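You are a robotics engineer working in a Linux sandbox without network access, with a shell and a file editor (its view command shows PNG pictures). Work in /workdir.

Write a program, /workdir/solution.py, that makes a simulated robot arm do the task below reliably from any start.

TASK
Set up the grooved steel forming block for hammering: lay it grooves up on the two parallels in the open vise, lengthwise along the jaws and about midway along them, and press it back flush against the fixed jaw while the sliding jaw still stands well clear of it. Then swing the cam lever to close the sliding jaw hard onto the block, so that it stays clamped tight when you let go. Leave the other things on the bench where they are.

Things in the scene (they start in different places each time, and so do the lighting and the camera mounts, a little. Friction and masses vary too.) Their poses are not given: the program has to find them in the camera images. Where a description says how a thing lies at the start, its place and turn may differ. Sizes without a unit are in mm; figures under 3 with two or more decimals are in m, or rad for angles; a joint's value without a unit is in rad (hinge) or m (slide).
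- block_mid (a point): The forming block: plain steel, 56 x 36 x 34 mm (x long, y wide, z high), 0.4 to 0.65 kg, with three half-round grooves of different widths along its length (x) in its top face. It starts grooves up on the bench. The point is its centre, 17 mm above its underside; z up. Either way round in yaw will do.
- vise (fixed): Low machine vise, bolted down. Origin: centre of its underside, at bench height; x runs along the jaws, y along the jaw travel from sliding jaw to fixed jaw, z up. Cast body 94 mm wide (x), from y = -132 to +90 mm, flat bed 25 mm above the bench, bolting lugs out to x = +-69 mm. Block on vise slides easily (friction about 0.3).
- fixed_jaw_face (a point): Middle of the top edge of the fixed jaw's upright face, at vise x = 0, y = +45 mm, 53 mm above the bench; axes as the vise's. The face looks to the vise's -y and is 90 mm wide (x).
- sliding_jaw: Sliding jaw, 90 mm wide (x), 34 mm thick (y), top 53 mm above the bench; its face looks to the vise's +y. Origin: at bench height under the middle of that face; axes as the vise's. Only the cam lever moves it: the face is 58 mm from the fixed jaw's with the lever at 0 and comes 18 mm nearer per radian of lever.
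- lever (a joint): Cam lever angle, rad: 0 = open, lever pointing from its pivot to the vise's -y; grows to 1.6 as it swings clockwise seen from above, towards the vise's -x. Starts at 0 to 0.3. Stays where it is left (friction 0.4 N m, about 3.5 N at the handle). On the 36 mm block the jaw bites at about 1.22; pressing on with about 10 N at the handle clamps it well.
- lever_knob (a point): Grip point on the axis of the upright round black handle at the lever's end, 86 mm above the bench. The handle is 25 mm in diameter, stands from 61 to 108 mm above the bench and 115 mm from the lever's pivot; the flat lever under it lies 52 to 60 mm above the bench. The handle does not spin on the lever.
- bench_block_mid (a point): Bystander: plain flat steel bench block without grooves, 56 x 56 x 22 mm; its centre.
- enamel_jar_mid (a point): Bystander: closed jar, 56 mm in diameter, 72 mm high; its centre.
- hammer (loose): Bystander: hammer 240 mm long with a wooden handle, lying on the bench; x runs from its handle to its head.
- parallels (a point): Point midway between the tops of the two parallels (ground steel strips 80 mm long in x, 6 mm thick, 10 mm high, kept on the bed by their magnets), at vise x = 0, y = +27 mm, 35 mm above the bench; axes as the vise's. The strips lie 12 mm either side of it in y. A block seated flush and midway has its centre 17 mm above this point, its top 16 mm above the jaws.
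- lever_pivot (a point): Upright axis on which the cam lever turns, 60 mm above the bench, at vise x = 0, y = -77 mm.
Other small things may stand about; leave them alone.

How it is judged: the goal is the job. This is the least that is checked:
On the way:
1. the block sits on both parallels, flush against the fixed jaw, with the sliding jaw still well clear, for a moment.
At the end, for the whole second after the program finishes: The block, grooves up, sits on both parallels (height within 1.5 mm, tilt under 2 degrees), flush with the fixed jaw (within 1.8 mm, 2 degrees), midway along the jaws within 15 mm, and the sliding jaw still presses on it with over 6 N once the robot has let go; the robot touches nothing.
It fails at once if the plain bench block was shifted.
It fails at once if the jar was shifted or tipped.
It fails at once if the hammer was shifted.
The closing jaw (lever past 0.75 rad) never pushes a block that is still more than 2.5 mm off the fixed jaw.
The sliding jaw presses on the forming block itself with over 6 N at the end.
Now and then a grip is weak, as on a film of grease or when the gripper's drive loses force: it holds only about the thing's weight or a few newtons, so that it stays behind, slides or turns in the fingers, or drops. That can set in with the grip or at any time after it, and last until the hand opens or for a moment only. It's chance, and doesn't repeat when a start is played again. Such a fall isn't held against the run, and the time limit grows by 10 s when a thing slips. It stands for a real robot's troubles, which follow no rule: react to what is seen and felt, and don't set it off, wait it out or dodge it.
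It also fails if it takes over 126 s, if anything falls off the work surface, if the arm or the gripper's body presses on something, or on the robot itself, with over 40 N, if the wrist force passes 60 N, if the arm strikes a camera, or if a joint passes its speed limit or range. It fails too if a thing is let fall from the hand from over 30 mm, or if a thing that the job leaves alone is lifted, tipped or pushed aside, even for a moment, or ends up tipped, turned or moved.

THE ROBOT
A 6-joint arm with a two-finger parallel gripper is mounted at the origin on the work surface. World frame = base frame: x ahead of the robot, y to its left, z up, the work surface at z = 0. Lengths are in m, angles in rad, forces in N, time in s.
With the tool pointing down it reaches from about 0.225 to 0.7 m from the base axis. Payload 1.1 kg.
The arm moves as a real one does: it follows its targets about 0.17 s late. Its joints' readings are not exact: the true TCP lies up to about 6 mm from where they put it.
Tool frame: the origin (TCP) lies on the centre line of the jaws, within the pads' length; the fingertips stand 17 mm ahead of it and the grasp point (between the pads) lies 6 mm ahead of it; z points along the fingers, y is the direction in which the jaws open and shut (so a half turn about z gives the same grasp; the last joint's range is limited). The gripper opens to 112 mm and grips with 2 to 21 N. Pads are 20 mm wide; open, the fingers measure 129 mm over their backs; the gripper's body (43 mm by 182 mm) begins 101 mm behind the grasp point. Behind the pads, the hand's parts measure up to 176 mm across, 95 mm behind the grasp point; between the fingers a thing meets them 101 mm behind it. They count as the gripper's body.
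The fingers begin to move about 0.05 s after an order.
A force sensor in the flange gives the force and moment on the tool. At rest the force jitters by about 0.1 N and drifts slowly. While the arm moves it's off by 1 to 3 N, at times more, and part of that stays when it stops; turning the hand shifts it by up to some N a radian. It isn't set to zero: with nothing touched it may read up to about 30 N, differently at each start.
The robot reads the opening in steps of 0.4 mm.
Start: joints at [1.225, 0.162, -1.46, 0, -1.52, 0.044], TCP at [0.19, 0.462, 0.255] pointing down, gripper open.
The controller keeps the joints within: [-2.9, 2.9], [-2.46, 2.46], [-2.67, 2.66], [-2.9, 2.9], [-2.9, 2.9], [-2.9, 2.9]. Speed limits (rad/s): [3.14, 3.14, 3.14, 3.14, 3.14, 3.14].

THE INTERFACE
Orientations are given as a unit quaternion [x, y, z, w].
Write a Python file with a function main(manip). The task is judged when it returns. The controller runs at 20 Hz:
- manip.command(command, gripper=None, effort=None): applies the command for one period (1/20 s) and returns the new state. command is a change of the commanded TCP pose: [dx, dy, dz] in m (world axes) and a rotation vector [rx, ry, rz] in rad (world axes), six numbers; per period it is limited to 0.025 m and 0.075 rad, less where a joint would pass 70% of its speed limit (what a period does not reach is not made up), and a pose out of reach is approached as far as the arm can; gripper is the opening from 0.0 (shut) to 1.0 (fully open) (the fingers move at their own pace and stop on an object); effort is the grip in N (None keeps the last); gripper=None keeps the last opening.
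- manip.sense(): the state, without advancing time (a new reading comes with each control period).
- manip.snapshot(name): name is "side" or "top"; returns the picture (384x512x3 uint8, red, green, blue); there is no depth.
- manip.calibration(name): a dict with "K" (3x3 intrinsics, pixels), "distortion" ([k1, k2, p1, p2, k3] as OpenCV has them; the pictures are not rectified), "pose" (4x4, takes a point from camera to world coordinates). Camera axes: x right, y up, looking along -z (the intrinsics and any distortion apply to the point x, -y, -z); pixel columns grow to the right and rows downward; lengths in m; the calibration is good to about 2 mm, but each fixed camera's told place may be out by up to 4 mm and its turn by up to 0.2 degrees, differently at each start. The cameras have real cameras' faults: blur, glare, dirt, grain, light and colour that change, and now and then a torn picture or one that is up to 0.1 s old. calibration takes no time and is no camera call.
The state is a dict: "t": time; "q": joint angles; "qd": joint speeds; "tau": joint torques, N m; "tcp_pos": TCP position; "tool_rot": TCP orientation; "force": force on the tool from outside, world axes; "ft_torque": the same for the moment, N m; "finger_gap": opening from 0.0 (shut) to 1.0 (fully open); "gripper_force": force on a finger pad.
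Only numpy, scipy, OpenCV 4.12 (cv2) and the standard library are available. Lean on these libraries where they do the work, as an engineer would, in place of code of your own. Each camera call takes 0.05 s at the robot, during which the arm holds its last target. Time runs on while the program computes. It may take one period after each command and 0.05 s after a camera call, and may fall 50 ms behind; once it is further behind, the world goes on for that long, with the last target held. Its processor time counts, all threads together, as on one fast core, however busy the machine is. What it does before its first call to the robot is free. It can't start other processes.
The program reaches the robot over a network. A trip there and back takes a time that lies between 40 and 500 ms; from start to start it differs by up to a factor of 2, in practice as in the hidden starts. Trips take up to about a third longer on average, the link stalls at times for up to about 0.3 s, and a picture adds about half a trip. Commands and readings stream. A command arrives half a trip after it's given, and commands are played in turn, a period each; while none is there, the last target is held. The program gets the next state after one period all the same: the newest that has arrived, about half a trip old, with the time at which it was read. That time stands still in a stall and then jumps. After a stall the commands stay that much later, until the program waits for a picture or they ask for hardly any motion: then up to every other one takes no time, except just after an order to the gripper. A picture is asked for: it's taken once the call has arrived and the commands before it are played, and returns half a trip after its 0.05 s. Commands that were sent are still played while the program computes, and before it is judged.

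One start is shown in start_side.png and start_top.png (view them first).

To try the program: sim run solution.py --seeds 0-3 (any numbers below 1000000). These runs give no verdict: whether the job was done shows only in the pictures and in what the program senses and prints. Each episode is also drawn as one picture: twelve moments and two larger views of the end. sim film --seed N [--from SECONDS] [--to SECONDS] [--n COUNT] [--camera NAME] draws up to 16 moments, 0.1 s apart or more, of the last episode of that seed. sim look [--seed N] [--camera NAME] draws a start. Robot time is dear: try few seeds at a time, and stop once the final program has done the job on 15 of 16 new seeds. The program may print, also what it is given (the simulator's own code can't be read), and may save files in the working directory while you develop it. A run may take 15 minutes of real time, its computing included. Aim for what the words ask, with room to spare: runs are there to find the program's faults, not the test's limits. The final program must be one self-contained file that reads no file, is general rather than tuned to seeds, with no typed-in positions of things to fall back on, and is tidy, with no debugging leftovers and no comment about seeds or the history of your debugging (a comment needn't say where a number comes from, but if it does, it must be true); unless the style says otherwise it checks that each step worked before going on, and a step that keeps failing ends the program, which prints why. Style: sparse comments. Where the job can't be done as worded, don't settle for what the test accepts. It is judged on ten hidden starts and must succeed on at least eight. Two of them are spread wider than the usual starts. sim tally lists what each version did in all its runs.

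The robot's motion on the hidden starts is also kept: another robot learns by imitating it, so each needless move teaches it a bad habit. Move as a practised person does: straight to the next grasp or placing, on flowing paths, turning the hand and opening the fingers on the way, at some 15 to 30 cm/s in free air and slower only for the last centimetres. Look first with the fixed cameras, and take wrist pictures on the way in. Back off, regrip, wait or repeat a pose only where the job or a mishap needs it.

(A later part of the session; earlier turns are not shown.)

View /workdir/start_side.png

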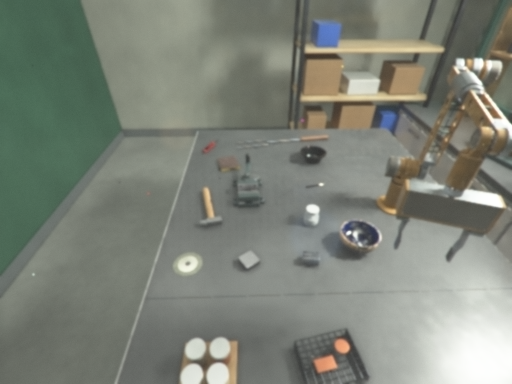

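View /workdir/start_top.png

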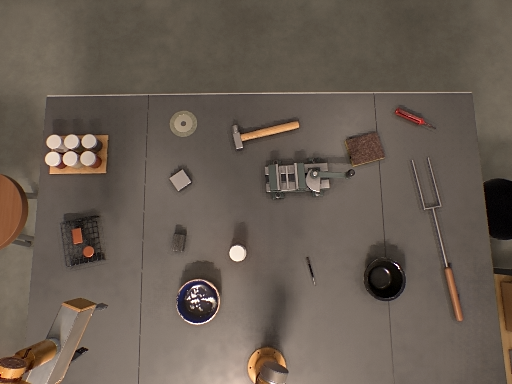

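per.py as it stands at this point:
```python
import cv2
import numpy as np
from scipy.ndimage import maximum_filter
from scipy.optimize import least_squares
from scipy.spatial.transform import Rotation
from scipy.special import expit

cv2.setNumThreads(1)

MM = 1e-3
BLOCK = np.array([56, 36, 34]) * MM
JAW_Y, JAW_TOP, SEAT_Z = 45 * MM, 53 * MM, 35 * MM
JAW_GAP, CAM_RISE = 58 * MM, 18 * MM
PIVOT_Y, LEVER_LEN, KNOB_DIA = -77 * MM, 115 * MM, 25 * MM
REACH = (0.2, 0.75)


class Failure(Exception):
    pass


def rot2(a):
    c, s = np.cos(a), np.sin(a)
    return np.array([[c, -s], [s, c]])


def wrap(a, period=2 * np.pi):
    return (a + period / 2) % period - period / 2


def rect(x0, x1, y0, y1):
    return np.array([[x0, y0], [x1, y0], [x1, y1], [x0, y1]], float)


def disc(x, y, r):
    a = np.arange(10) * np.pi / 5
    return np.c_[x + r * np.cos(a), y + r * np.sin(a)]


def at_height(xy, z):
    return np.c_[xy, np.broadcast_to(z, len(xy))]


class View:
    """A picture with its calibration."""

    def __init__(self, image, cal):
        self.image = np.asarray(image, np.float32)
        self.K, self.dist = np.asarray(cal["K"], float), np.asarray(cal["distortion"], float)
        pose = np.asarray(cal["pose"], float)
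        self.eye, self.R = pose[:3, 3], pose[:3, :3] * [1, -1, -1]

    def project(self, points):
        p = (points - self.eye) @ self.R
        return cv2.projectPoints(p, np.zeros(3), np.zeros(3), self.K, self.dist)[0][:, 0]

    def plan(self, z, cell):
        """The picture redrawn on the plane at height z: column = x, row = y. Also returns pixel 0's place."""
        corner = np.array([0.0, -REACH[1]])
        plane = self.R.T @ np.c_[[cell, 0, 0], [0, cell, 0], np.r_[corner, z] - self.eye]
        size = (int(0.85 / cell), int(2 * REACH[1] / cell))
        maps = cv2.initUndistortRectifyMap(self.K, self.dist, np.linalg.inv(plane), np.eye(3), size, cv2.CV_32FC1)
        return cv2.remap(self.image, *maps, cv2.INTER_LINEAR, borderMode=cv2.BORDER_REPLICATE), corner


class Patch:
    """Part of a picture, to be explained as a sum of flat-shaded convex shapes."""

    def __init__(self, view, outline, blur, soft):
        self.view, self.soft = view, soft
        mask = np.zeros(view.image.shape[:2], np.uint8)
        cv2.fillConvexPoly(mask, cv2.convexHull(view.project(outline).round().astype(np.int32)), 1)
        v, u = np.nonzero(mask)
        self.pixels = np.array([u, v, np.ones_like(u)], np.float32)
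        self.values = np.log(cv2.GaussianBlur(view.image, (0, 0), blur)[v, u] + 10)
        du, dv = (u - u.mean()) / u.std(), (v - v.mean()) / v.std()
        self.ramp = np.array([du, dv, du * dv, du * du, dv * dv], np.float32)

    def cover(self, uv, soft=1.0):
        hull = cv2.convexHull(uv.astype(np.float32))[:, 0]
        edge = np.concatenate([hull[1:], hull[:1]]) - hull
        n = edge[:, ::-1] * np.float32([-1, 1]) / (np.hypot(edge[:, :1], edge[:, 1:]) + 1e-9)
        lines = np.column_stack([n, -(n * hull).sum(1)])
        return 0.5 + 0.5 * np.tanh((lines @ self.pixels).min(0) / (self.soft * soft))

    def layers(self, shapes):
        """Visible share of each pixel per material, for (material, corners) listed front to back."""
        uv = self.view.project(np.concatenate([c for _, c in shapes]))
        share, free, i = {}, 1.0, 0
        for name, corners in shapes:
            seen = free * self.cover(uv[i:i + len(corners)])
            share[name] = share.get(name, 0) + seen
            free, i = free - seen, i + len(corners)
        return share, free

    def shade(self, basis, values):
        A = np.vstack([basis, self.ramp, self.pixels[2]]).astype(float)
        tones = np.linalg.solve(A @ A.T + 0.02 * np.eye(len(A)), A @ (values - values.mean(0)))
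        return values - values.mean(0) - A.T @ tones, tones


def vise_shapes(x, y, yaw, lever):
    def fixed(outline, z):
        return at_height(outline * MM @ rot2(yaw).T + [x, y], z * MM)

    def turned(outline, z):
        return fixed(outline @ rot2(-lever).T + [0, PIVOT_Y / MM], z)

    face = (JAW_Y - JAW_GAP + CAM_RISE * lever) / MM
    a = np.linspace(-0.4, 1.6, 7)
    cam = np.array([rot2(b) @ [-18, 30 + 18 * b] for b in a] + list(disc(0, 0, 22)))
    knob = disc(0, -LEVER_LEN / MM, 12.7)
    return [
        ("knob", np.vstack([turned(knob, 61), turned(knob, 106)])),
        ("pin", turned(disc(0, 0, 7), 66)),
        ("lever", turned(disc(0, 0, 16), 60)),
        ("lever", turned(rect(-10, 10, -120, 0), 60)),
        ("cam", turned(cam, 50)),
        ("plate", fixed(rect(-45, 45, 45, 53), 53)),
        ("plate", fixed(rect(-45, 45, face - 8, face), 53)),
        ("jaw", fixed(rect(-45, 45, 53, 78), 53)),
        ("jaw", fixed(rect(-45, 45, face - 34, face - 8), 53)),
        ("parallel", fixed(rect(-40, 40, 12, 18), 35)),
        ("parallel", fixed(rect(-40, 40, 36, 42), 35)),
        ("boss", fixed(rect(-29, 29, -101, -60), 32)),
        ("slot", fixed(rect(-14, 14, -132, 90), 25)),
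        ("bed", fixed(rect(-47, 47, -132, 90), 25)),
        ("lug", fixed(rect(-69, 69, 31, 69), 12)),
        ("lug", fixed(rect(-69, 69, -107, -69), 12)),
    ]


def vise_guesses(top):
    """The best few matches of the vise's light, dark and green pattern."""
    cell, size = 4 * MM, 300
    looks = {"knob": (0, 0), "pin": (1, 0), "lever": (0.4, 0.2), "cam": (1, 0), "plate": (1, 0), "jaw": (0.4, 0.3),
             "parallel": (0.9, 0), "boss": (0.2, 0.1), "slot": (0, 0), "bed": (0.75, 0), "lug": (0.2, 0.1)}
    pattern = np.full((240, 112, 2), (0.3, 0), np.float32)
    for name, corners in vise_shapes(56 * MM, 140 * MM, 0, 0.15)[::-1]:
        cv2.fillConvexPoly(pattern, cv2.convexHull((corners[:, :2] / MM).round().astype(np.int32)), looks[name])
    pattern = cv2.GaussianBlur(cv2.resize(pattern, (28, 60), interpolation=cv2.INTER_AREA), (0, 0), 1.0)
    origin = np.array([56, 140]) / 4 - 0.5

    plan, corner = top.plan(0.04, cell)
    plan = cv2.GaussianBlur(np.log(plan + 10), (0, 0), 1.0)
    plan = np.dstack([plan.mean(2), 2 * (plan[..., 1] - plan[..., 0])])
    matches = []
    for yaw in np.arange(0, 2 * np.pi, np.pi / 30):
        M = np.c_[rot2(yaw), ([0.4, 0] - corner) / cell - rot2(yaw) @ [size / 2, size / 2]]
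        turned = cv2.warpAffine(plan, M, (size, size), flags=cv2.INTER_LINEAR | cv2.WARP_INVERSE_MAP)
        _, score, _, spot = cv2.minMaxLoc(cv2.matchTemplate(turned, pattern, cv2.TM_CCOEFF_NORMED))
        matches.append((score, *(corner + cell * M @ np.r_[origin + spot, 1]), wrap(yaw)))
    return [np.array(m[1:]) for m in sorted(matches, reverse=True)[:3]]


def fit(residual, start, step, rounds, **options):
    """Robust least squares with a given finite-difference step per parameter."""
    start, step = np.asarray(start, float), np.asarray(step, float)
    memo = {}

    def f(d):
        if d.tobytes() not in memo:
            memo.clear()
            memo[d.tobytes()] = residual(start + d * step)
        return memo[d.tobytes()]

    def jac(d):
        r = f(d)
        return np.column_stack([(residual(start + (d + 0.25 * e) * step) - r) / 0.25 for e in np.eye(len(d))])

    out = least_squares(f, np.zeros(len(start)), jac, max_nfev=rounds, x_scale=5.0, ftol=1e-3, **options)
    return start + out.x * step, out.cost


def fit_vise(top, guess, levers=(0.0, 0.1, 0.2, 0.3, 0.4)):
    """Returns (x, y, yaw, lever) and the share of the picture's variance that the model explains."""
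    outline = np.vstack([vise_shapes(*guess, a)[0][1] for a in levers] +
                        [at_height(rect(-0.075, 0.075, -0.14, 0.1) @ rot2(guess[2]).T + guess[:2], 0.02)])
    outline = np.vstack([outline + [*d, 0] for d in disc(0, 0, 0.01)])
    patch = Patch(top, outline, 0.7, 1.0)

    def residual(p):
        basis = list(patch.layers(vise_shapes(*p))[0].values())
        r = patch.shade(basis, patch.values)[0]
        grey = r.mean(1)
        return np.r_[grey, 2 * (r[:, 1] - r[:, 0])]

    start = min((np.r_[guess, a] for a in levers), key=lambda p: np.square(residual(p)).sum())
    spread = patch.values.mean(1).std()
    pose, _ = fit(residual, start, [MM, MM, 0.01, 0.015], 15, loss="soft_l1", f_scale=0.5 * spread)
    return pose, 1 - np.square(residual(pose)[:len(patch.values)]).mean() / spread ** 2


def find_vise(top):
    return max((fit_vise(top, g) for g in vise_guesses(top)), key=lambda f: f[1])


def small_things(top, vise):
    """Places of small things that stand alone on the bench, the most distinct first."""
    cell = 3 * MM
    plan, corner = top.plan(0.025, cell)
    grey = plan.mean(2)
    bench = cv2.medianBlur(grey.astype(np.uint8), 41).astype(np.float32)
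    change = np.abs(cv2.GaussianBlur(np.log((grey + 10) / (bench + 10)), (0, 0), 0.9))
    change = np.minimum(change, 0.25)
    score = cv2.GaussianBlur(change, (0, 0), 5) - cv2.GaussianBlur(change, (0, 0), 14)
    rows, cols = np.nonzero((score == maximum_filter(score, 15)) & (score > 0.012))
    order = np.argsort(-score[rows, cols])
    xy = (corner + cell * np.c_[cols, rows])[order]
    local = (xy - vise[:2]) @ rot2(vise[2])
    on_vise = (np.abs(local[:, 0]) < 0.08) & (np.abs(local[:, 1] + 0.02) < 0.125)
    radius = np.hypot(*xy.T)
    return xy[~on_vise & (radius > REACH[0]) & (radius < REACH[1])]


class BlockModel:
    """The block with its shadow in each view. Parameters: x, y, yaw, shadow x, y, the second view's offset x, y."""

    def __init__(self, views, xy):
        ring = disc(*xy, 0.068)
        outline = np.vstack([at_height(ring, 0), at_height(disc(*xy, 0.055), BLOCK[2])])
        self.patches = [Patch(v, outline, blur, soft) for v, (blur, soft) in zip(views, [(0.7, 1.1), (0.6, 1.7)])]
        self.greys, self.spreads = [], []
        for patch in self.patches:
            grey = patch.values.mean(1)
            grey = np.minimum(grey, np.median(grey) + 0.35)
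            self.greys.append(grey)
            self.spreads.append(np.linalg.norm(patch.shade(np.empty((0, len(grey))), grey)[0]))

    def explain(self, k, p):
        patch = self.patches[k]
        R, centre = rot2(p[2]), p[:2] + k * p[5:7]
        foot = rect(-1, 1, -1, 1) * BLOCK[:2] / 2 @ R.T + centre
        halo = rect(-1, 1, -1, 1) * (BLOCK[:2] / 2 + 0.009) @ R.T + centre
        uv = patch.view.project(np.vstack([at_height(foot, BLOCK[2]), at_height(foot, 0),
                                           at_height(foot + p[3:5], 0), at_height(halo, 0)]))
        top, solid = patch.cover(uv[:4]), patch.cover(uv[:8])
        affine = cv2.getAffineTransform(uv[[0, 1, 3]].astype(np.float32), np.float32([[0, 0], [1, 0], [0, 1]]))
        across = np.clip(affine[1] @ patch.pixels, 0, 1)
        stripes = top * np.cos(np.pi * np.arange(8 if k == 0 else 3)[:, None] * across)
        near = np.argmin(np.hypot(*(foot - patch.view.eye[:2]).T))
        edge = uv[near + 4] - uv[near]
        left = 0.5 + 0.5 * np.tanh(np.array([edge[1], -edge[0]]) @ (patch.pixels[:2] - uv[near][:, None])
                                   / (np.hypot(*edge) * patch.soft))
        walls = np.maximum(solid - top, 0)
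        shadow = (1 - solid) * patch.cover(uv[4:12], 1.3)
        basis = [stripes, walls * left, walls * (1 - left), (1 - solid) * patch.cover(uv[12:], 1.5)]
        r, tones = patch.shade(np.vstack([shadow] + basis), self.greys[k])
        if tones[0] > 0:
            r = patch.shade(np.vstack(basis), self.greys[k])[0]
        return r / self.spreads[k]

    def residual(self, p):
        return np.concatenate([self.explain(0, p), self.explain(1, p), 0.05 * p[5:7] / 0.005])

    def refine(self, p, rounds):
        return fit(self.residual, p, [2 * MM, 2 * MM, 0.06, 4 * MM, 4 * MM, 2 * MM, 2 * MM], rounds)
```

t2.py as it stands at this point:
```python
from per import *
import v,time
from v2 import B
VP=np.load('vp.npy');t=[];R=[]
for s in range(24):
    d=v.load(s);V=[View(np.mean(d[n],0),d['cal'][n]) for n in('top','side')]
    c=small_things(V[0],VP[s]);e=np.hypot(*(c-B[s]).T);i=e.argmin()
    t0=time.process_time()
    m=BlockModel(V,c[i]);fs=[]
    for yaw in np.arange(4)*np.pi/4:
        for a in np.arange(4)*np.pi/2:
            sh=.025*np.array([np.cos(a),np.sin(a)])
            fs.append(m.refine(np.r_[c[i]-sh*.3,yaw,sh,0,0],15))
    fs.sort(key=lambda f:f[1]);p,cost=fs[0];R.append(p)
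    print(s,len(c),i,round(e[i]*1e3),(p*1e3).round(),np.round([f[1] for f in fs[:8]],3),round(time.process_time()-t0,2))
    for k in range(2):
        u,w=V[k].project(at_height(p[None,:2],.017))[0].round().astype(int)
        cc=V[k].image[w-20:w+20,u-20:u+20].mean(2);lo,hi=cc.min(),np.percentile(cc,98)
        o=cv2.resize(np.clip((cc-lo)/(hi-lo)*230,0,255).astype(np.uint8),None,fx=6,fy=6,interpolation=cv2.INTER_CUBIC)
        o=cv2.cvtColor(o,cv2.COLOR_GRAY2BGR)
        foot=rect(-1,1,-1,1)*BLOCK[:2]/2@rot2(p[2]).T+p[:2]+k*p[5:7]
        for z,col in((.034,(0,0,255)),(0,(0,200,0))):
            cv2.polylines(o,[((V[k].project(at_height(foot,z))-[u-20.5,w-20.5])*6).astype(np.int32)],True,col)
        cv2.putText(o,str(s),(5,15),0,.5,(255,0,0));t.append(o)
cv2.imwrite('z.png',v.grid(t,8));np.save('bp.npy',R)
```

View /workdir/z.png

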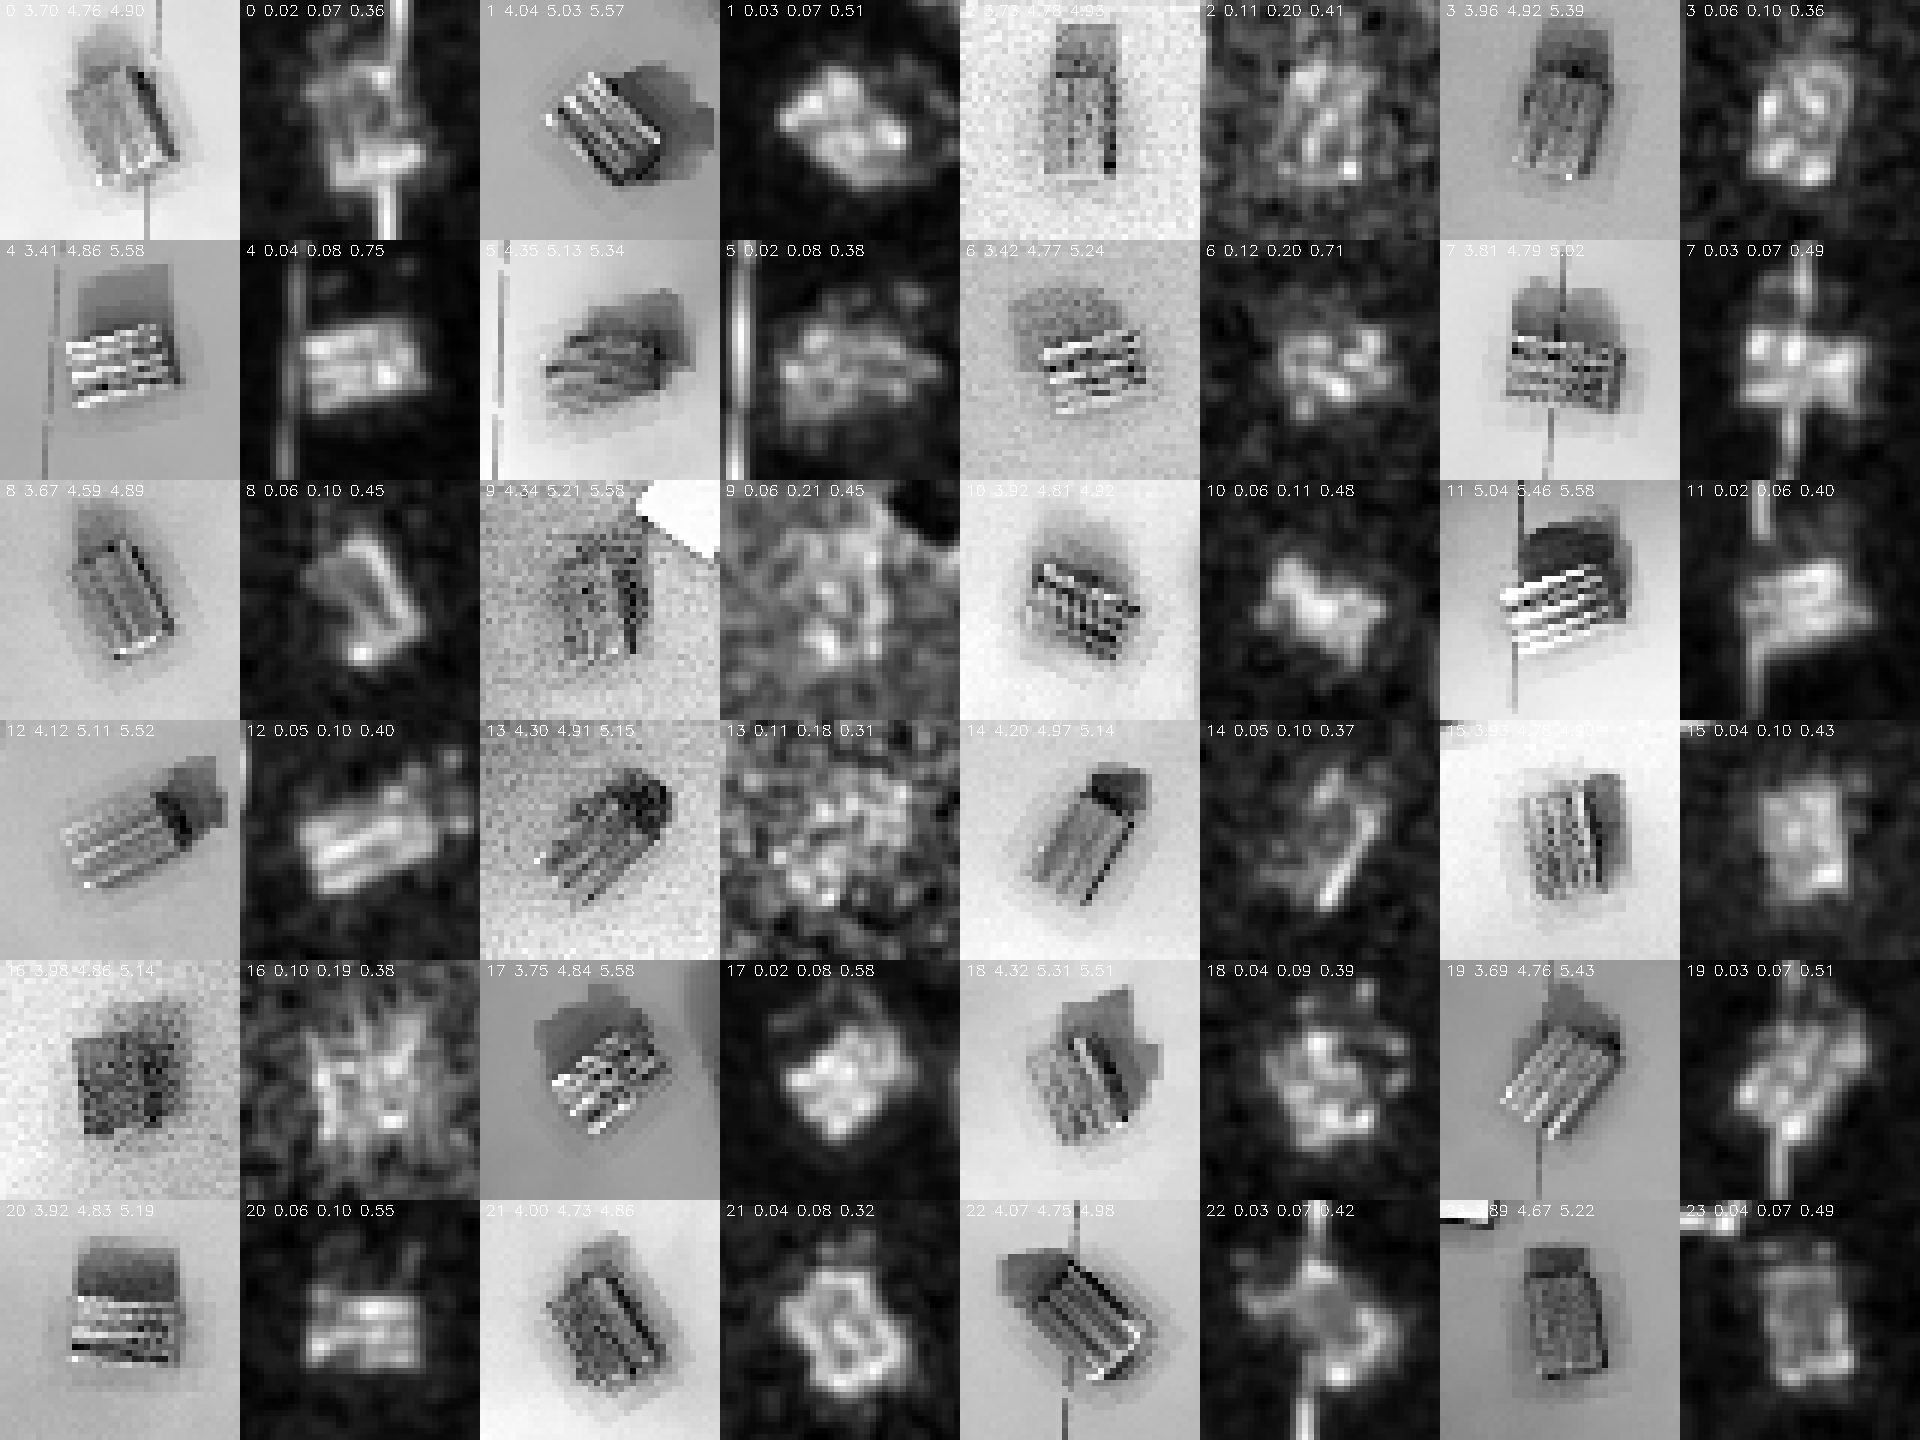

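```bash
cd /workdir; python3 - <<'E'
s=open('per.py').read()
a=s.index("def small_things")
s=s[:a]+'''def small_things(top, vise):
    """Places of small, grey, textured things that stand alone on the bench, the most distinct first."""
    cell = 3 * MM
    plan, corner = top.plan(0.03, cell)
    texture = top.plan(0.03, cell, top.texture())[0]
    bench = cv2.medianBlur(plan.astype(np.uint8), 45).astype(np.float32)
    ratio = cv2.GaussianBlur(np.log((plan + 10) / (bench + 10)), (0, 0), 1.0)
    change = np.minimum(np.abs(ratio.mean(2)), 0.2) + np.minimum(texture, 0.35)
    score = cv2.GaussianBlur(change, (0, 0), 4.5) - cv2.GaussianBlur(change, (0, 0), 14)
    rows, cols = np.nonzero((score == maximum_filter(score, 15)) & (score > 0.02))
    order = np.argsort(-score[rows, cols])
    xy = (corner + cell * np.c_[cols, rows])[order]
    tone = cv2.GaussianBlur(ratio, (0, 0), 4)[rows, cols][order]
    local = (xy - vise[:2]) @ rot2(vise[2])
    on_vise = (np.abs(local[:, 0]) < 0.08) & (np.abs(local[:, 1] + 0.02) < 0.125)
    radius = np.hypot(*xy.T)
    ok = ~on_vise & (radius > REACH[0]) & (radius < REACH[1]) & (np.ptp(tone, axis=1) < 0.12)
    return xy[ok], tone[ok], score[rows, cols][order][ok]


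class BlockModel:
    """The block and its shadow in both views.

    Parameters: x, y, yaw, the shadow's throw (2) and the side view's offset from the top view (2)."""

    STEP = np.array([2 * MM, 2 * MM, 0.06, 4 * MM, 4 * MM, 2 * MM, 2 * MM])

    def __init__(self, top, side, xy):
        outline = np.vstack([at_height(disc(*xy, 0.064), 0), at_height(disc(*xy, 0.054), BLOCK[2])])
        self.patches = [Patch(top, outline, 0.7, 1.1), Patch(side, outline, 0.6, 1.7)]
        self.greys = [np.minimum(g, np.median(g) + 0.4) for g in (p.values.mean(1) for p in self.patches)]
        u, v, _ = self.patches[0].pixels.astype(int)
        self.texture = top.texture()[v, u]
        self.spreads = [np.linalg.norm(p.shade(p.ramp[:0], g)[0]) for p, g in zip(self.patches, self.greys)]
        self.spreads.append(np.linalg.norm(self.texture - self.texture.mean()))

    def explain(self, k, p):
        patch = self.patches[k]
        R, centre = rot2(p[2]), p[:2] + k * p[5:7]
        foot = rect(-1, 1, -1, 1) * BLOCK[:2] / 2 @ R.T + centre
        halo = rect(-1, 1, -1, 1) * (BLOCK[:2] / 2 + 0.009) @ R.T + centre
        uv = patch.view.project(np.vstack([at_height(foot, BLOCK[2]), at_height(foot, 0),
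                                           at_height(foot + p[3:5], 0), at_height(halo, 0)]))
        top, solid = patch.cover(uv[:4]), patch.cover(uv[:8])
        affine = cv2.getAffineTransform(uv[[0, 1, 3]].astype(np.float32), np.float32([[0, 0], [1, 0], [0, 1]]))
        along, across = np.clip(affine.astype(np.float32) @ patch.pixels, 0, 1)
        stripes = top * np.cos(np.pi * np.arange(2 if k else 9, dtype=np.float32)[:, None] * across)
        near = np.argmin(np.hypot(*(foot - patch.view.eye[:2]).T))
        edge = uv[near + 4] - uv[near]
        left = 0.5 + 0.5 * np.tanh(np.array([edge[1], -edge[0]]) @ (patch.pixels[:2] - uv[near][:, None])
                                   / (np.hypot(*edge) * patch.soft))
        walls = np.maximum(solid - top, 0)
        dark = [(1 - solid) * patch.cover(uv[4:12], 1.3), (1 - solid) * patch.cover(uv[12:], 1.5), walls]
        free = [stripes, top * (along - 0.5), walls * (left - 0.5)]
        r, tones = patch.shade(np.vstack(dark + free), self.greys[k])
        if (tones[:3] > 0).any():
            r = patch.shade(np.vstack([d for d, t in zip(dark, tones) if t <= 0] + free), self.greys[k])[0]
        return r / self.spreads[k], solid

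    def errors(self, p):
        (r_top, solid), (r_side, _) = self.explain(0, p), self.explain(1, p)
        solid, texture = solid - solid.mean(), self.texture - self.texture.mean()
        r_texture = texture - solid * max(solid @ texture, 0) / (solid @ solid + 1e-6)
        return r_top, r_side, r_texture / self.spreads[2]

    def prior(self, p):
        return np.r_[p[5:7] / 0.018, (np.hypot(*p[3:5]) - 0.03) / 0.04]

    def misfit(self, p):
        return sum(np.log(r @ r) for r in self.errors(p)) + np.square(self.prior(p)).sum()

    def refine(self, p, rounds, count=7):
        weights = [1 / np.linalg.norm(r) for r in self.errors(p)]

        def residual(head):
            q = np.r_[head, p[count:]]
            return np.concatenate([w * r for w, r in zip(weights, self.errors(q))] + [self.prior(q)])

        return np.r_[fit(residual, p[:count], self.STEP[:count], rounds)[0], p[count:]]


def fit_block(top, side, xy):
    model = BlockModel(top, side, xy)
    starts = [np.r_[xy - 0.1 * throw, yaw, throw, 0, 0] for yaw in np.arange(6) * np.pi / 6
              for throw in disc(0, 0, 0.028)]
    starts = [min(starts[i:i + 10], key=model.misfit) for i in range(0, 60, 10)]
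    rough = sorted((model.refine(p, 5, 5) for p in starts), key=model.misfit)
    model = BlockModel(top, side, rough[0][:2] + 0.2 * rough[0][3:5])
    best = min((model.refine(model.refine(p, 6), 6) for p in rough[:3]), key=model.misfit)
    return best, model.misfit(best), [r @ r for r in model.errors(best)]
'''
s=s.replace('''    def plan(self, z, cell):''','''    def texture(self):
        grey = np.log(self.image.mean(2) + 10)
        return np.sqrt(cv2.GaussianBlur(np.abs(grey - cv2.medianBlur(grey, 3)), (0, 0), 0.8))

    def plan(self, z, cell, image=None):''').replace("cv2.remap(self.image, *maps","cv2.remap(self.image if image is None else image, *maps")
open('per.py','w').write(s)
s=open('t2.py').read()
a=s.index("    c=small");b=s.index("    for k in range(2)")
s=s[:a]+'''    c,tone,sc=small_things(V[0],VP[s]);e=np.hypot(*(c-B[s]).T);i=e.argmin()
    t0=time.process_time()
    p,cost,parts=fit_block(*V,c[i]);R.append(p)
    print(s,len(c),i,round(e[i]*1e3),(p*1e3).round().astype(int),round(cost,2),np.round(parts,2),round(time.process_time()-t0,2),sc[:5].round(2),tone[i].round(2))
    for j in range(min(6,len(c))):
        if j!=i:
            q,cost,parts=fit_block(*V,c[j]);print('          ',j,(q*1e3).round().astype(int),round(cost,2),np.round(parts,2),tone[j].round(2))
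'''+s[b:]
open('t2.py','w').write(s)
E
export OMP_NUM_THREADS=1 OPENBLAS_NUM_THREADS=1; python3 t2.py
```

View /workdir/z.png

```text
0 40 0 19 [485 433 453  28  12  -2   2] -5.08 [0.13 0.07 0.62] 0.45 [0.21 0.21 0.2  0.19 0.18] [-0.24 -0.25 -0.26]
           1 [ 592 -235 1680  -25   20   -3   -6] -1.99 [0.37 0.45 0.7 ] [-0.32 -0.31 -0.3 ]
           2 [ 371  592 1782   -9  -28    1   -3] -1.91 [0.42 0.54 0.64] [-0.56 -0.59 -0.57]
           3 [ 339 -622 2703  -47   -3   -1   -3] -2.08 [0.83 0.18 0.67] [-0.1  -0.17 -0.19]
           4 [  69  620 2325   29  -10   -1    1] -2.21 [0.18 0.88 0.69] [-0.47 -0.52 -0.5 ]
           5 [ 362  629 1791    8  -37    1    3] -1.04 [0.63 0.59 0.9 ] [-0.41 -0.39 -0.33]
1 35 0 10 [462 217 761   8 -34   4  -1] -4.48 [0.19 0.21 0.26] 0.38 [0.26 0.2  0.19 0.18 0.17] [-0.32 -0.32 -0.31]
           1 [ 639  -87 1409  -33   -4    2    0] -1.38 [0.71 0.63 0.56] [-0.27 -0.27 -0.28]
           2 [ 427 -590  166  -28  -16   -1    2] -1.64 [0.48 0.47 0.83] [ 0.02 -0.02  0.02]
           3 [ 311 -609  263   34    9    0    1] -1.64 [0.6  0.38 0.83] [ 0.03 -0.03 -0.03]
           4 [ 360  634 1841  -14   27    2    1] -1.18 [0.76 0.45 0.88] [-0.14 -0.16 -0.15]
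           5 [ 317 -152  243   20   22    3    0] -3.35 [0.11 0.39 0.82] [-0.25 -0.26 -0.24]
2 32 0 12 [484 343  39  35   2   4   5] -4.96 [0.12 0.08 0.63] 0.41 [0.17 0.16 0.15 0.15 0.14] [-0.34 -0.37 -0.4 ]
           1 [  69  606 2411   19  -24    0    0] -2.2 [0.18 0.95 0.66] [-0.56 -0.62 -0.58]
           2 [ 379  586 1836  -20   26    0   -1] -2.38 [0.42 0.3  0.73] [-0.72 -0.74 -0.81]
           3 [ 368  637 1911  -15   26    1    1] -1.26 [0.75 0.44 0.85] [-0.54 -0.5  -0.47]
           4 [ 470   86 2963  -33   29    1    1] -2.09 [0.5  0.26 0.85] [-0.35 -0.35 -0.36]
           5 [ 256 -379 1038   44    3    4   -3] -2.22 [0.56 0.21 0.76] [-1.09 -1.1  -1.06]
3 34 0 14 [ 426  332 2957   29    4    2    3] -5.09 [0.17 0.08 0.42] 0.37 [0.2  0.19 0.18 0.18 0.18] [-0.38 -0.41 -0.42]
           1 [ 372  583 1772   -1  -30    1    0] -1.88 [0.46 0.48 0.69] [-0.66 -0.68 -0.65]
           2 [  62  607 2376   -5  -33    0   -1] -2.42 [0.18 0.77 0.65] [-0.56 -0.6  -0.6 ]
           3 [ 363  635 1900   24   20    0    1] -1.28 [0.72 0.46 0.84] [-0.49 -0.46 -0.41]
           4 [ 250 -438 2246  -14   23    0    0] -1.94 [0.41 0.46 0.76] [-1.44 -1.45 -1.35]
           5 [ 243 -391 1198   42    7    3   -6] -2.48 [0.52 0.17 0.78] [-1.19 -1.21 -1.23]
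4 36 0 12 [ 489  372 1802  -28   13    1    2] -3.54 [0.39 0.44 0.17] 0.36 [0.26 0.2  0.19 0.19 0.19] [-0.3  -0.33 -0.3 ]
           1 [ 369  584 1766   13  -27    3    0] -1.91 [0.44 0.51 0.63] [-0.55 -0.59 -0.6 ]
           2 [ 462 -232 1206   -6   31   -3   -5] -2.03 [0.52 0.29 0.77] [-0.25 -0.25 -0.25]
           3 [ 366  626 1927  -19   24   -2    3] -1.11 [0.63 0.55 0.9 ] [-0.49 -0.45 -0.43]
           4 [  69  614 2302   30   15    1    1] -2.47 [0.17 0.79 0.62] [-0.54 -0.6  -0.59]
           5 [705 282  38 -20 -23   4   3] -2.44 [0.33 0.28 0.87] [0.07 0.06 0.12]
5 32 0 7 [ 362  355 1842   19  -13    1    3] -4.26 [0.14 0.23 0.43] 0.36 [0.21 0.18 0.18 0.17 0.17] [-0.33 -0.34 -0.34]
           1 [ 385 -595  136  -38   -8    0    3] -1.99 [0.45 0.31 0.9 ] [-0.02 -0.05  0.  ]
           2 [ 333 -605  167  -37   -7    0    1] -1.48 [0.59 0.48 0.78] [-0.02 -0.07 -0.04]
           3 [ 373  586 1774   32   -7    0    0] -2.12 [0.45 0.33 0.79] [-0.44 -0.42 -0.41]
           4 [ 442 -123 1283    0  -30   -1    0] -1.07 [0.53 0.99 0.65] [-0.27 -0.26 -0.25]
           5 [ 365  637 1875   -5  -33   -1    1] -1.61 [0.67 0.35 0.83] [-0.26 -0.23 -0.2 ]
6 33 0 10 [ 539  192 1836   27   24    1    4] -4.65 [0.26 0.12 0.28] 0.4 [0.2  0.15 0.15 0.15 0.14] [-0.34 -0.38 -0.38]
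           1 [ 453 -281 1205    8   30   -3   -4] -1.76 [0.36 0.55 0.8 ] [-0.4  -0.4  -0.38]
           2 [ 667  305 2134   26   16   -5    2] -2.14 [0.52 0.21 0.98] [-0.14 -0.18 -0.18]
           3 [ 238 -409 1886   12  -31    0    0] -1.76 [0.5  0.51 0.68] [-1.57 -1.53 -1.46]
           4 [ 301 -625   69  -36   -7    0   -2] -2.24 [0.39 0.28 0.92] [-0.29 -0.37 -0.39]
           5 [ 372  582 1753  -19   28    0    1] -1.8 [0.45 0.4  0.9 ] [-0.46 -0.55 -0.55]
7 37 0 3 [ 447  408 1466   29   11    2    2] -4.04 [0.26 0.19 0.35] 0.36 [0.27 0.21 0.2  0.2  0.19] [-0.36 -0.39 -0.41]
           1 [ 562 -168 1716  -33   -3    0   -1] -1.23 [0.57 0.89 0.57] [-0.29 -0.29 -0.29]
           2 [ 370  585 1736   -9  -28    2   -1] -2.04 [0.37 0.45 0.77] [-0.66 -0.71 -0.7 ]
           3 [  65  611 2315  -37   12   -2    0] -2.45 [0.22 0.6  0.62] [-0.45 -0.51 -0.5 ]
           4 [ 334 -625  778  -39    3   -1   -2] -1.77 [0.9  0.26 0.69] [-0.09 -0.15 -0.18]
           5 [ 362  632 1941  -17   23   -1    2] -1.12 [0.74 0.49 0.88] [-0.5  -0.48 -0.42]
8 37 0 10 [492 235 474  30  12  -3   0] -4.85 [0.17 0.1  0.44] 0.41 [0.21 0.2  0.19 0.18 0.18] [-0.31 -0.33 -0.34]
           1 [ 563 -129 1615    1  -30    0    1] -1.22 [0.6  0.93 0.52] [-0.32 -0.3  -0.31]
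           2 [ 369  587 1803  -13  -27    1   -4] -2.12 [0.39 0.49 0.6 ] [-0.67 -0.74 -0.72]
           3 [ 282 -444 3009  -30    4   -1    0] -1.9 [0.37 0.44 0.92] [-1.18 -1.21 -1.17]
           4 [ 363  633 1868  -15  -26   -2    0] -1.07 [0.77 0.48 0.91] [-0.52 -0.48 -0.44]
           5 [ 329 -617  230  -34  -21   -2   -2] -1.73 [0.64 0.37 0.69] [-0.1  -0.17 -0.19]
9 28 3 20 [571 324  20  35 -21   1   1] -1.32 [0.57 0.54 0.8 ] 0.32 [0.16 0.15 0.15 0.15 0.15] [-0.25 -0.27 -0.29]
           0 [ 465   96 -380  -22   30    0    2] -2.21 [0.43 0.29 0.85] [-0.4  -0.39 -0.37]
           1 [ 373  586 1809    2  -29    1    1] -2.05 [0.42 0.44 0.7 ] [-0.57 -0.55 -0.58]
           2 [  73  611 2223   31    2    0    0] -1.86 [0.29 0.74 0.74] [-0.44 -0.45 -0.47]
           4 [ 362  638 1756    7  -38    2    2] -1.16 [0.66 0.52 0.86] [-0.36 -0.37 -0.31]
           5 [ 527 -314 1585  -10   28    0   -4] -2.06 [0.47 0.3  0.85] [-0.23 -0.23 -0.22]
10 39 0 2 [ 438  186 1186   34    7   -1    7] -4.4 [0.32 0.19 0.17] 0.35 [0.24 0.19 0.19 0.18 0.18] [-0.38 -0.41 -0.42]
           1 [ 362  636 1920  -16   26   -1    1] -1.1 [0.82 0.54 0.75] [-0.48 -0.47 -0.4 ]
           2 [ 370  587 1762   32  -11    1   -1] -2.2 [0.39 0.43 0.66] [-0.61 -0.66 -0.62]
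           3 [  60  609 2422   27  -26    2   -1] -2.37 [0.2  0.66 0.68] [-0.51 -0.6  -0.57]
           4 [ 238 -410 2007   14  -29   -2    0] -1.57 [0.37 0.68 0.83] [-1.55 -1.54 -1.52]
           5 [ 270 -436 2840  -28    9    1    2] -1.51 [0.46 0.52 0.91] [-1.53 -1.52 -1.46]
11 32 0 11 [ 371  386 1880   29    0    7    1] -5.17 [0.12 0.14 0.28] 0.42 [0.23 0.17 0.16 0.15 0.15] [-0.15 -0.15 -0.15]
           1 [ 364  628 1910   -4  -32   -1    3] -1.41 [0.5  0.53 0.89] [-0.23 -0.21 -0.17]
           2 [  65  612 2257   27   21    2    0] -2.37 [0.17 0.68 0.81] [-0.29 -0.3  -0.28]
           3 [ 395 -213 1075  -23   30   -2   -3] -1.65 [0.49 0.76 0.48] [-0.13 -0.12 -0.12]
           4 [ 361  578 1810  -10   37    0   -2] -1.92 [0.38 0.46 0.78] [-0.27 -0.26 -0.23]
           5 [653 325  98  18 -21  -2   2] -2.36 [0.48 0.19 1.  ] [-0.05 -0.06 -0.04]
12 31 0 4 [ 497  336 2069   20  -20    1   -1] -5.94 [0.08 0.11 0.29] 0.34 [0.23 0.17 0.17 0.17 0.16] [-0.28 -0.29 -0.31]
           1 [ 374  586 1814   30   -9   -1    1] -2.14 [0.5  0.3  0.77] [-0.44 -0.46 -0.43]
           2 [ 326 -153  221  -27  -10    2   -1] -3.28 [0.14 0.33 0.8 ] [-0.25 -0.27 -0.26]
           3 [ 230 -408 1907   16  -29    0    0] -2.01 [0.48 0.45 0.62] [-1.3  -1.28 -1.19]
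           4 [ 365  644 1926  -16  -26   -2    1] -1.23 [0.8  0.45 0.81] [-0.31 -0.31 -0.26]
           5 [ 300 -342 2705  -28  -19    0    3] -2.08 [0.54 0.25 0.87] [-0.77 -0.82 -0.81]
13 31 0 15 [ 330  333 2307  -17   11   -5    2] -3.58 [0.21 0.16 0.71] 0.41 [0.15 0.15 0.13 0.13 0.13] [-0.29 -0.28 -0.29]
           1 [ 372  588 1766   -8  -29   -2   -1] -1.46 [0.51 0.54 0.83] [-0.36 -0.38 -0.38]
           2 [ 236 -412 1971   39   17   -2    1] -1.58 [0.68 0.32 0.86] [-0.61 -0.58 -0.54]
           3 [ 391   86 1167   31  -14   -3   -2] -1.61 [0.48 0.46 0.87] [-0.25 -0.22 -0.18]
           4 [ 364  633 1871  -25  -17   -3    2] -1.18 [0.73 0.46 0.88] [-0.31 -0.3  -0.26]
           5 [ 264 -370  264   31    1    4   -3] -1.79 [0.44 0.45 0.78] [-0.48 -0.43 -0.45]
14 33 0 9 [ 377  196 2666   18  -10    1    0] -5.05 [0.13 0.09 0.54] 0.34 [0.18 0.17 0.16 0.16 0.16] [-0.28 -0.29 -0.29]
           1 [ 234 -418 2209   23  -25    0   -1] -1.55 [0.48 0.53 0.83] [-0.97 -0.98 -0.9 ]
           2 [ 542 -386 1732    6   28    0   -4] -1.42 [0.6  0.6  0.64] [-0.26 -0.26 -0.25]
           3 [ 371  582 1750   36   -2    2    1] -1.67 [0.45 0.47 0.86] [-0.46 -0.47 -0.44]
           4 [ 289 -346 -107  -29  -15    2    1] -1.37 [0.63 0.52 0.76] [-0.47 -0.48 -0.47]
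           5 [ 336 -610  182  -28  -22    1    1] -1.61 [0.55 0.46 0.78] [-0.02 -0.07 -0.06]
15 38 0 6 [552 207 185  14 -15  -3   6] -5.68 [0.1  0.15 0.18] 0.35 [0.25 0.19 0.18 0.18 0.17] [-0.33 -0.35 -0.38]
           1 [ 361  636 1859  -28  -11   -1    0] -1.45 [0.67 0.43 0.82] [-0.35 -0.35 -0.31]
           2 [ 580 -310 1616   28   -8   -3   -5] -1.9 [0.49 0.38 0.73] [-0.29 -0.3  -0.3 ]
           3 [ 370  589 1800   47  -14    0    0] -1.68 [0.59 0.34 0.75] [-0.41 -0.44 -0.42]
           4 [ 335 -605  181  -31  -19    0    3] -1.76 [0.6  0.34 0.79] [ 0.05 -0.03 -0.02]
           5 [ 255 -430 2532  -20   17   -2    1] -2.02 [0.47 0.32 0.86] [-1.02 -1.01 -0.91]
16 33 0 8 [465 273 187  -6  23   0   0] -3.92 [0.23 0.13 0.67] 0.35 [0.18 0.15 0.15 0.14 0.13] [-0.48 -0.46 -0.45]
           1 [443  71 707  22 -26  -1   0] -1.82 [0.51 0.39 0.81] [-0.25 -0.24 -0.26]
           2 [ 366  624 1855  -27    3    0    2] -1.45 [0.59 0.42 0.93] [-0.32 -0.33 -0.28]
           3 [ 237 -426 1814   -2   31    0    0] -1.91 [0.56 0.37 0.7 ] [-1.25 -1.23 -1.16]
           4 [ 371  594 1864   30  -13    2   -3] -1.85 [0.35 0.48 0.88] [-0.32 -0.37 -0.34]
           5 [ 298 -375 2189   10  -31   -4   -2] -2.4 [0.46 0.2  0.92] [-0.66 -0.71 -0.73]
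17 31 0 14 [ 417  195 2283   25   17    4   -3] -3.93 [0.34 0.27 0.2 ] 0.4 [0.24 0.2  0.19 0.19 0.17] [-0.27 -0.29 -0.29]
           1 [ 368  587 1764   33   -9    2   -1] -1.92 [0.37 0.48 0.81] [-0.57 -0.61 -0.59]
           2 [ 362  635 1897  -15  -27    0    1] -1.31 [0.74 0.39 0.94] [-0.42 -0.38 -0.35]
           3 [ 599 -349 1965  -25   18    0    0] -2.06 [0.28 0.85 0.53] [-0.4  -0.4  -0.39]
           4 [  49  613 2524   27  -15   -1    1] -1.95 [0.2  0.92 0.74] [-0.45 -0.5  -0.49]
           5 [ 236 -409 2073   16  -28   -2   -2] -1.74 [0.35 0.59 0.82] [-1.51 -1.52 -1.42]
18 33 0 6 [441 248 480  29 -14   2   0] -5.24 [0.15 0.11 0.33] 0.34 [0.22 0.2  0.2  0.19 0.18] [-0.38 -0.4  -0.4 ]
           1 [ 237 -404 1925   14  -31   -2    1] -1.98 [0.39 0.51 0.67] [-1.22 -1.19 -1.13]
           2 [ 367  588 1783   32  -15    4    1] -2.25 [0.47 0.4  0.52] [-0.64 -0.64 -0.62]
           3 [ 364  638 1860  -17   27   -1    1] -1.35 [0.73 0.45 0.78] [-0.4  -0.38 -0.33]
           4 [ 551 -200 1132   31   -1   -3   -4] -1.8 [0.49 0.41 0.76] [-0.26 -0.26 -0.25]
           5 [  64  611 2143   17  -27    1   -1] -1.75 [0.35 0.86 0.57] [-0.54 -0.6  -0.57]
19 34 0 12 [ 447  406 2577   23    7    3   -2] -5.0 [0.2  0.09 0.35] 0.36 [0.23 0.2  0.19 0.19 0.18] [-0.26 -0.27 -0.29]
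           1 [  61  613 2342   34    1   -2    0] -2.25 [0.2  0.75 0.7 ] [-0.45 -0.49 -0.46]
           2 [ 578 -143 1262  -10  -30    0    0] -1.13 [0.53 0.98 0.62] [-0.27 -0.27 -0.27]
           3 [ 373  586 1815  -21   31    2   -3] -2.01 [0.42 0.37 0.82] [-0.47 -0.48 -0.48]
           4 [ 235 -410 1958   44   18    0    2] -2.38 [0.59 0.19 0.68] [-1.04 -1.03 -0.98]
           5 [ 366  635 1843  -11  -30    0    1] -1.1 [0.69 0.51 0.95] [-0.39 -0.33 -0.32]
20 33 0 8 [ 419  331 1500   29    5    3    2] -5.99 [0.12 0.1  0.21] 0.39 [0.25 0.19 0.19 0.18 0.17] [-0.34 -0.36 -0.35]
           1 [ 237 -426 1930    3   29   -1    0] -1.72 [0.5  0.53 0.68] [-1.28 -1.27 -1.2 ]
           2 [ 371  582 1756  -20  -22    3    1] -2.06 [0.39 0.48 0.65] [-0.64 -0.67 -0.65]
           3 [  55  601 2488   29   -1   -1    2] -2.05 [0.2  0.83 0.76] [-0.48 -0.54 -0.51]
           4 [ 471 -264 1628  -32   -7    0    0] -1.57 [0.43 0.9  0.53] [-0.28 -0.28 -0.27]
           5 [ 356  603 1589   -3   33   -4    1] -1.47 [0.57 0.54 0.71] [-0.44 -0.4  -0.35]
21 32 0 16 [517 307 546  28   3  -3   0] -4.2 [0.19 0.21 0.36] 0.39 [0.21 0.2  0.19 0.19 0.18] [-0.36 -0.39 -0.41]
           1 [ 371  587 1789  -20   32    0   -1] -2.11 [0.43 0.42 0.65] [-0.48 -0.55 -0.52]
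           2 [  63  613 2376   23  -28    3   -4] -2.18 [0.19 0.8  0.67] [-0.51 -0.59 -0.59]
           3 [ 616 -299 1683  -20   24   -4   -3] -1.39 [0.53 0.57 0.76] [-0.3  -0.31 -0.31]
           4 [ 364  638 1819  -12  -30   -2    0] -1.15 [0.77 0.47 0.87] [-0.5  -0.5  -0.44]
           5 [ 284 -433 3139  -30    1   -2    0] -2.05 [0.42 0.35 0.85] [-1.08 -1.18 -1.14]
22 36 0 17 [452 404 898  18  25  -3   1] -4.89 [0.2  0.07 0.55] 0.42 [0.2  0.19 0.18 0.18 0.18] [-0.23 -0.25 -0.26]
           1 [ 662 -268 2247  -30    5    1    0] -1.78 [0.31 0.98 0.55] [-0.39 -0.39 -0.39]
           2 [  63  612 2211   15  -24    0   -1] -2.04 [0.22 0.85 0.7 ] [-0.62 -0.68 -0.65]
           3 [ 302 -621  146  -36   -9   -2   -2] -2.12 [0.41 0.32 0.86] [-0.28 -0.37 -0.37]
           4 [ 370  586 1780  -17  -24    0   -2] -1.98 [0.38 0.47 0.76] [-0.39 -0.46 -0.45]
           5 [ 356  634 1595    1  -34    2    1] -0.85 [0.66 0.72 0.88] [-0.33 -0.32 -0.3 ]
23 33 0 14 [571 245 192  23   8   0   4] -5.29 [0.12 0.1  0.4 ] 0.36 [0.22 0.2  0.19 0.19 0.18] [-0.23 -0.26 -0.27]
           1 [ 614 -143 1123  -27   18   -2   -5] -1.7 [0.45 0.5  0.74] [-0.32 -0.32 -0.34]
           2 [ 372  582 1772   34   -6   -1   -1] -1.95 [0.4  0.49 0.7 ] [-0.46 -0.57 -0.55]
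           3 [ 357  629 1730    5  -35    3    1] -1.07 [0.66 0.6  0.83] [-0.35 -0.34 -0.31]
           4 [  65  606 2404   24  -18    1    1] -2.11 [0.23 0.73 0.73] [-0.45 -0.53 -0.54]
           5 [ 279 -445 2965  -32    6    2    1] -1.75 [0.31 0.56 0.98] [-1.12 -1.17 -1.16]
```

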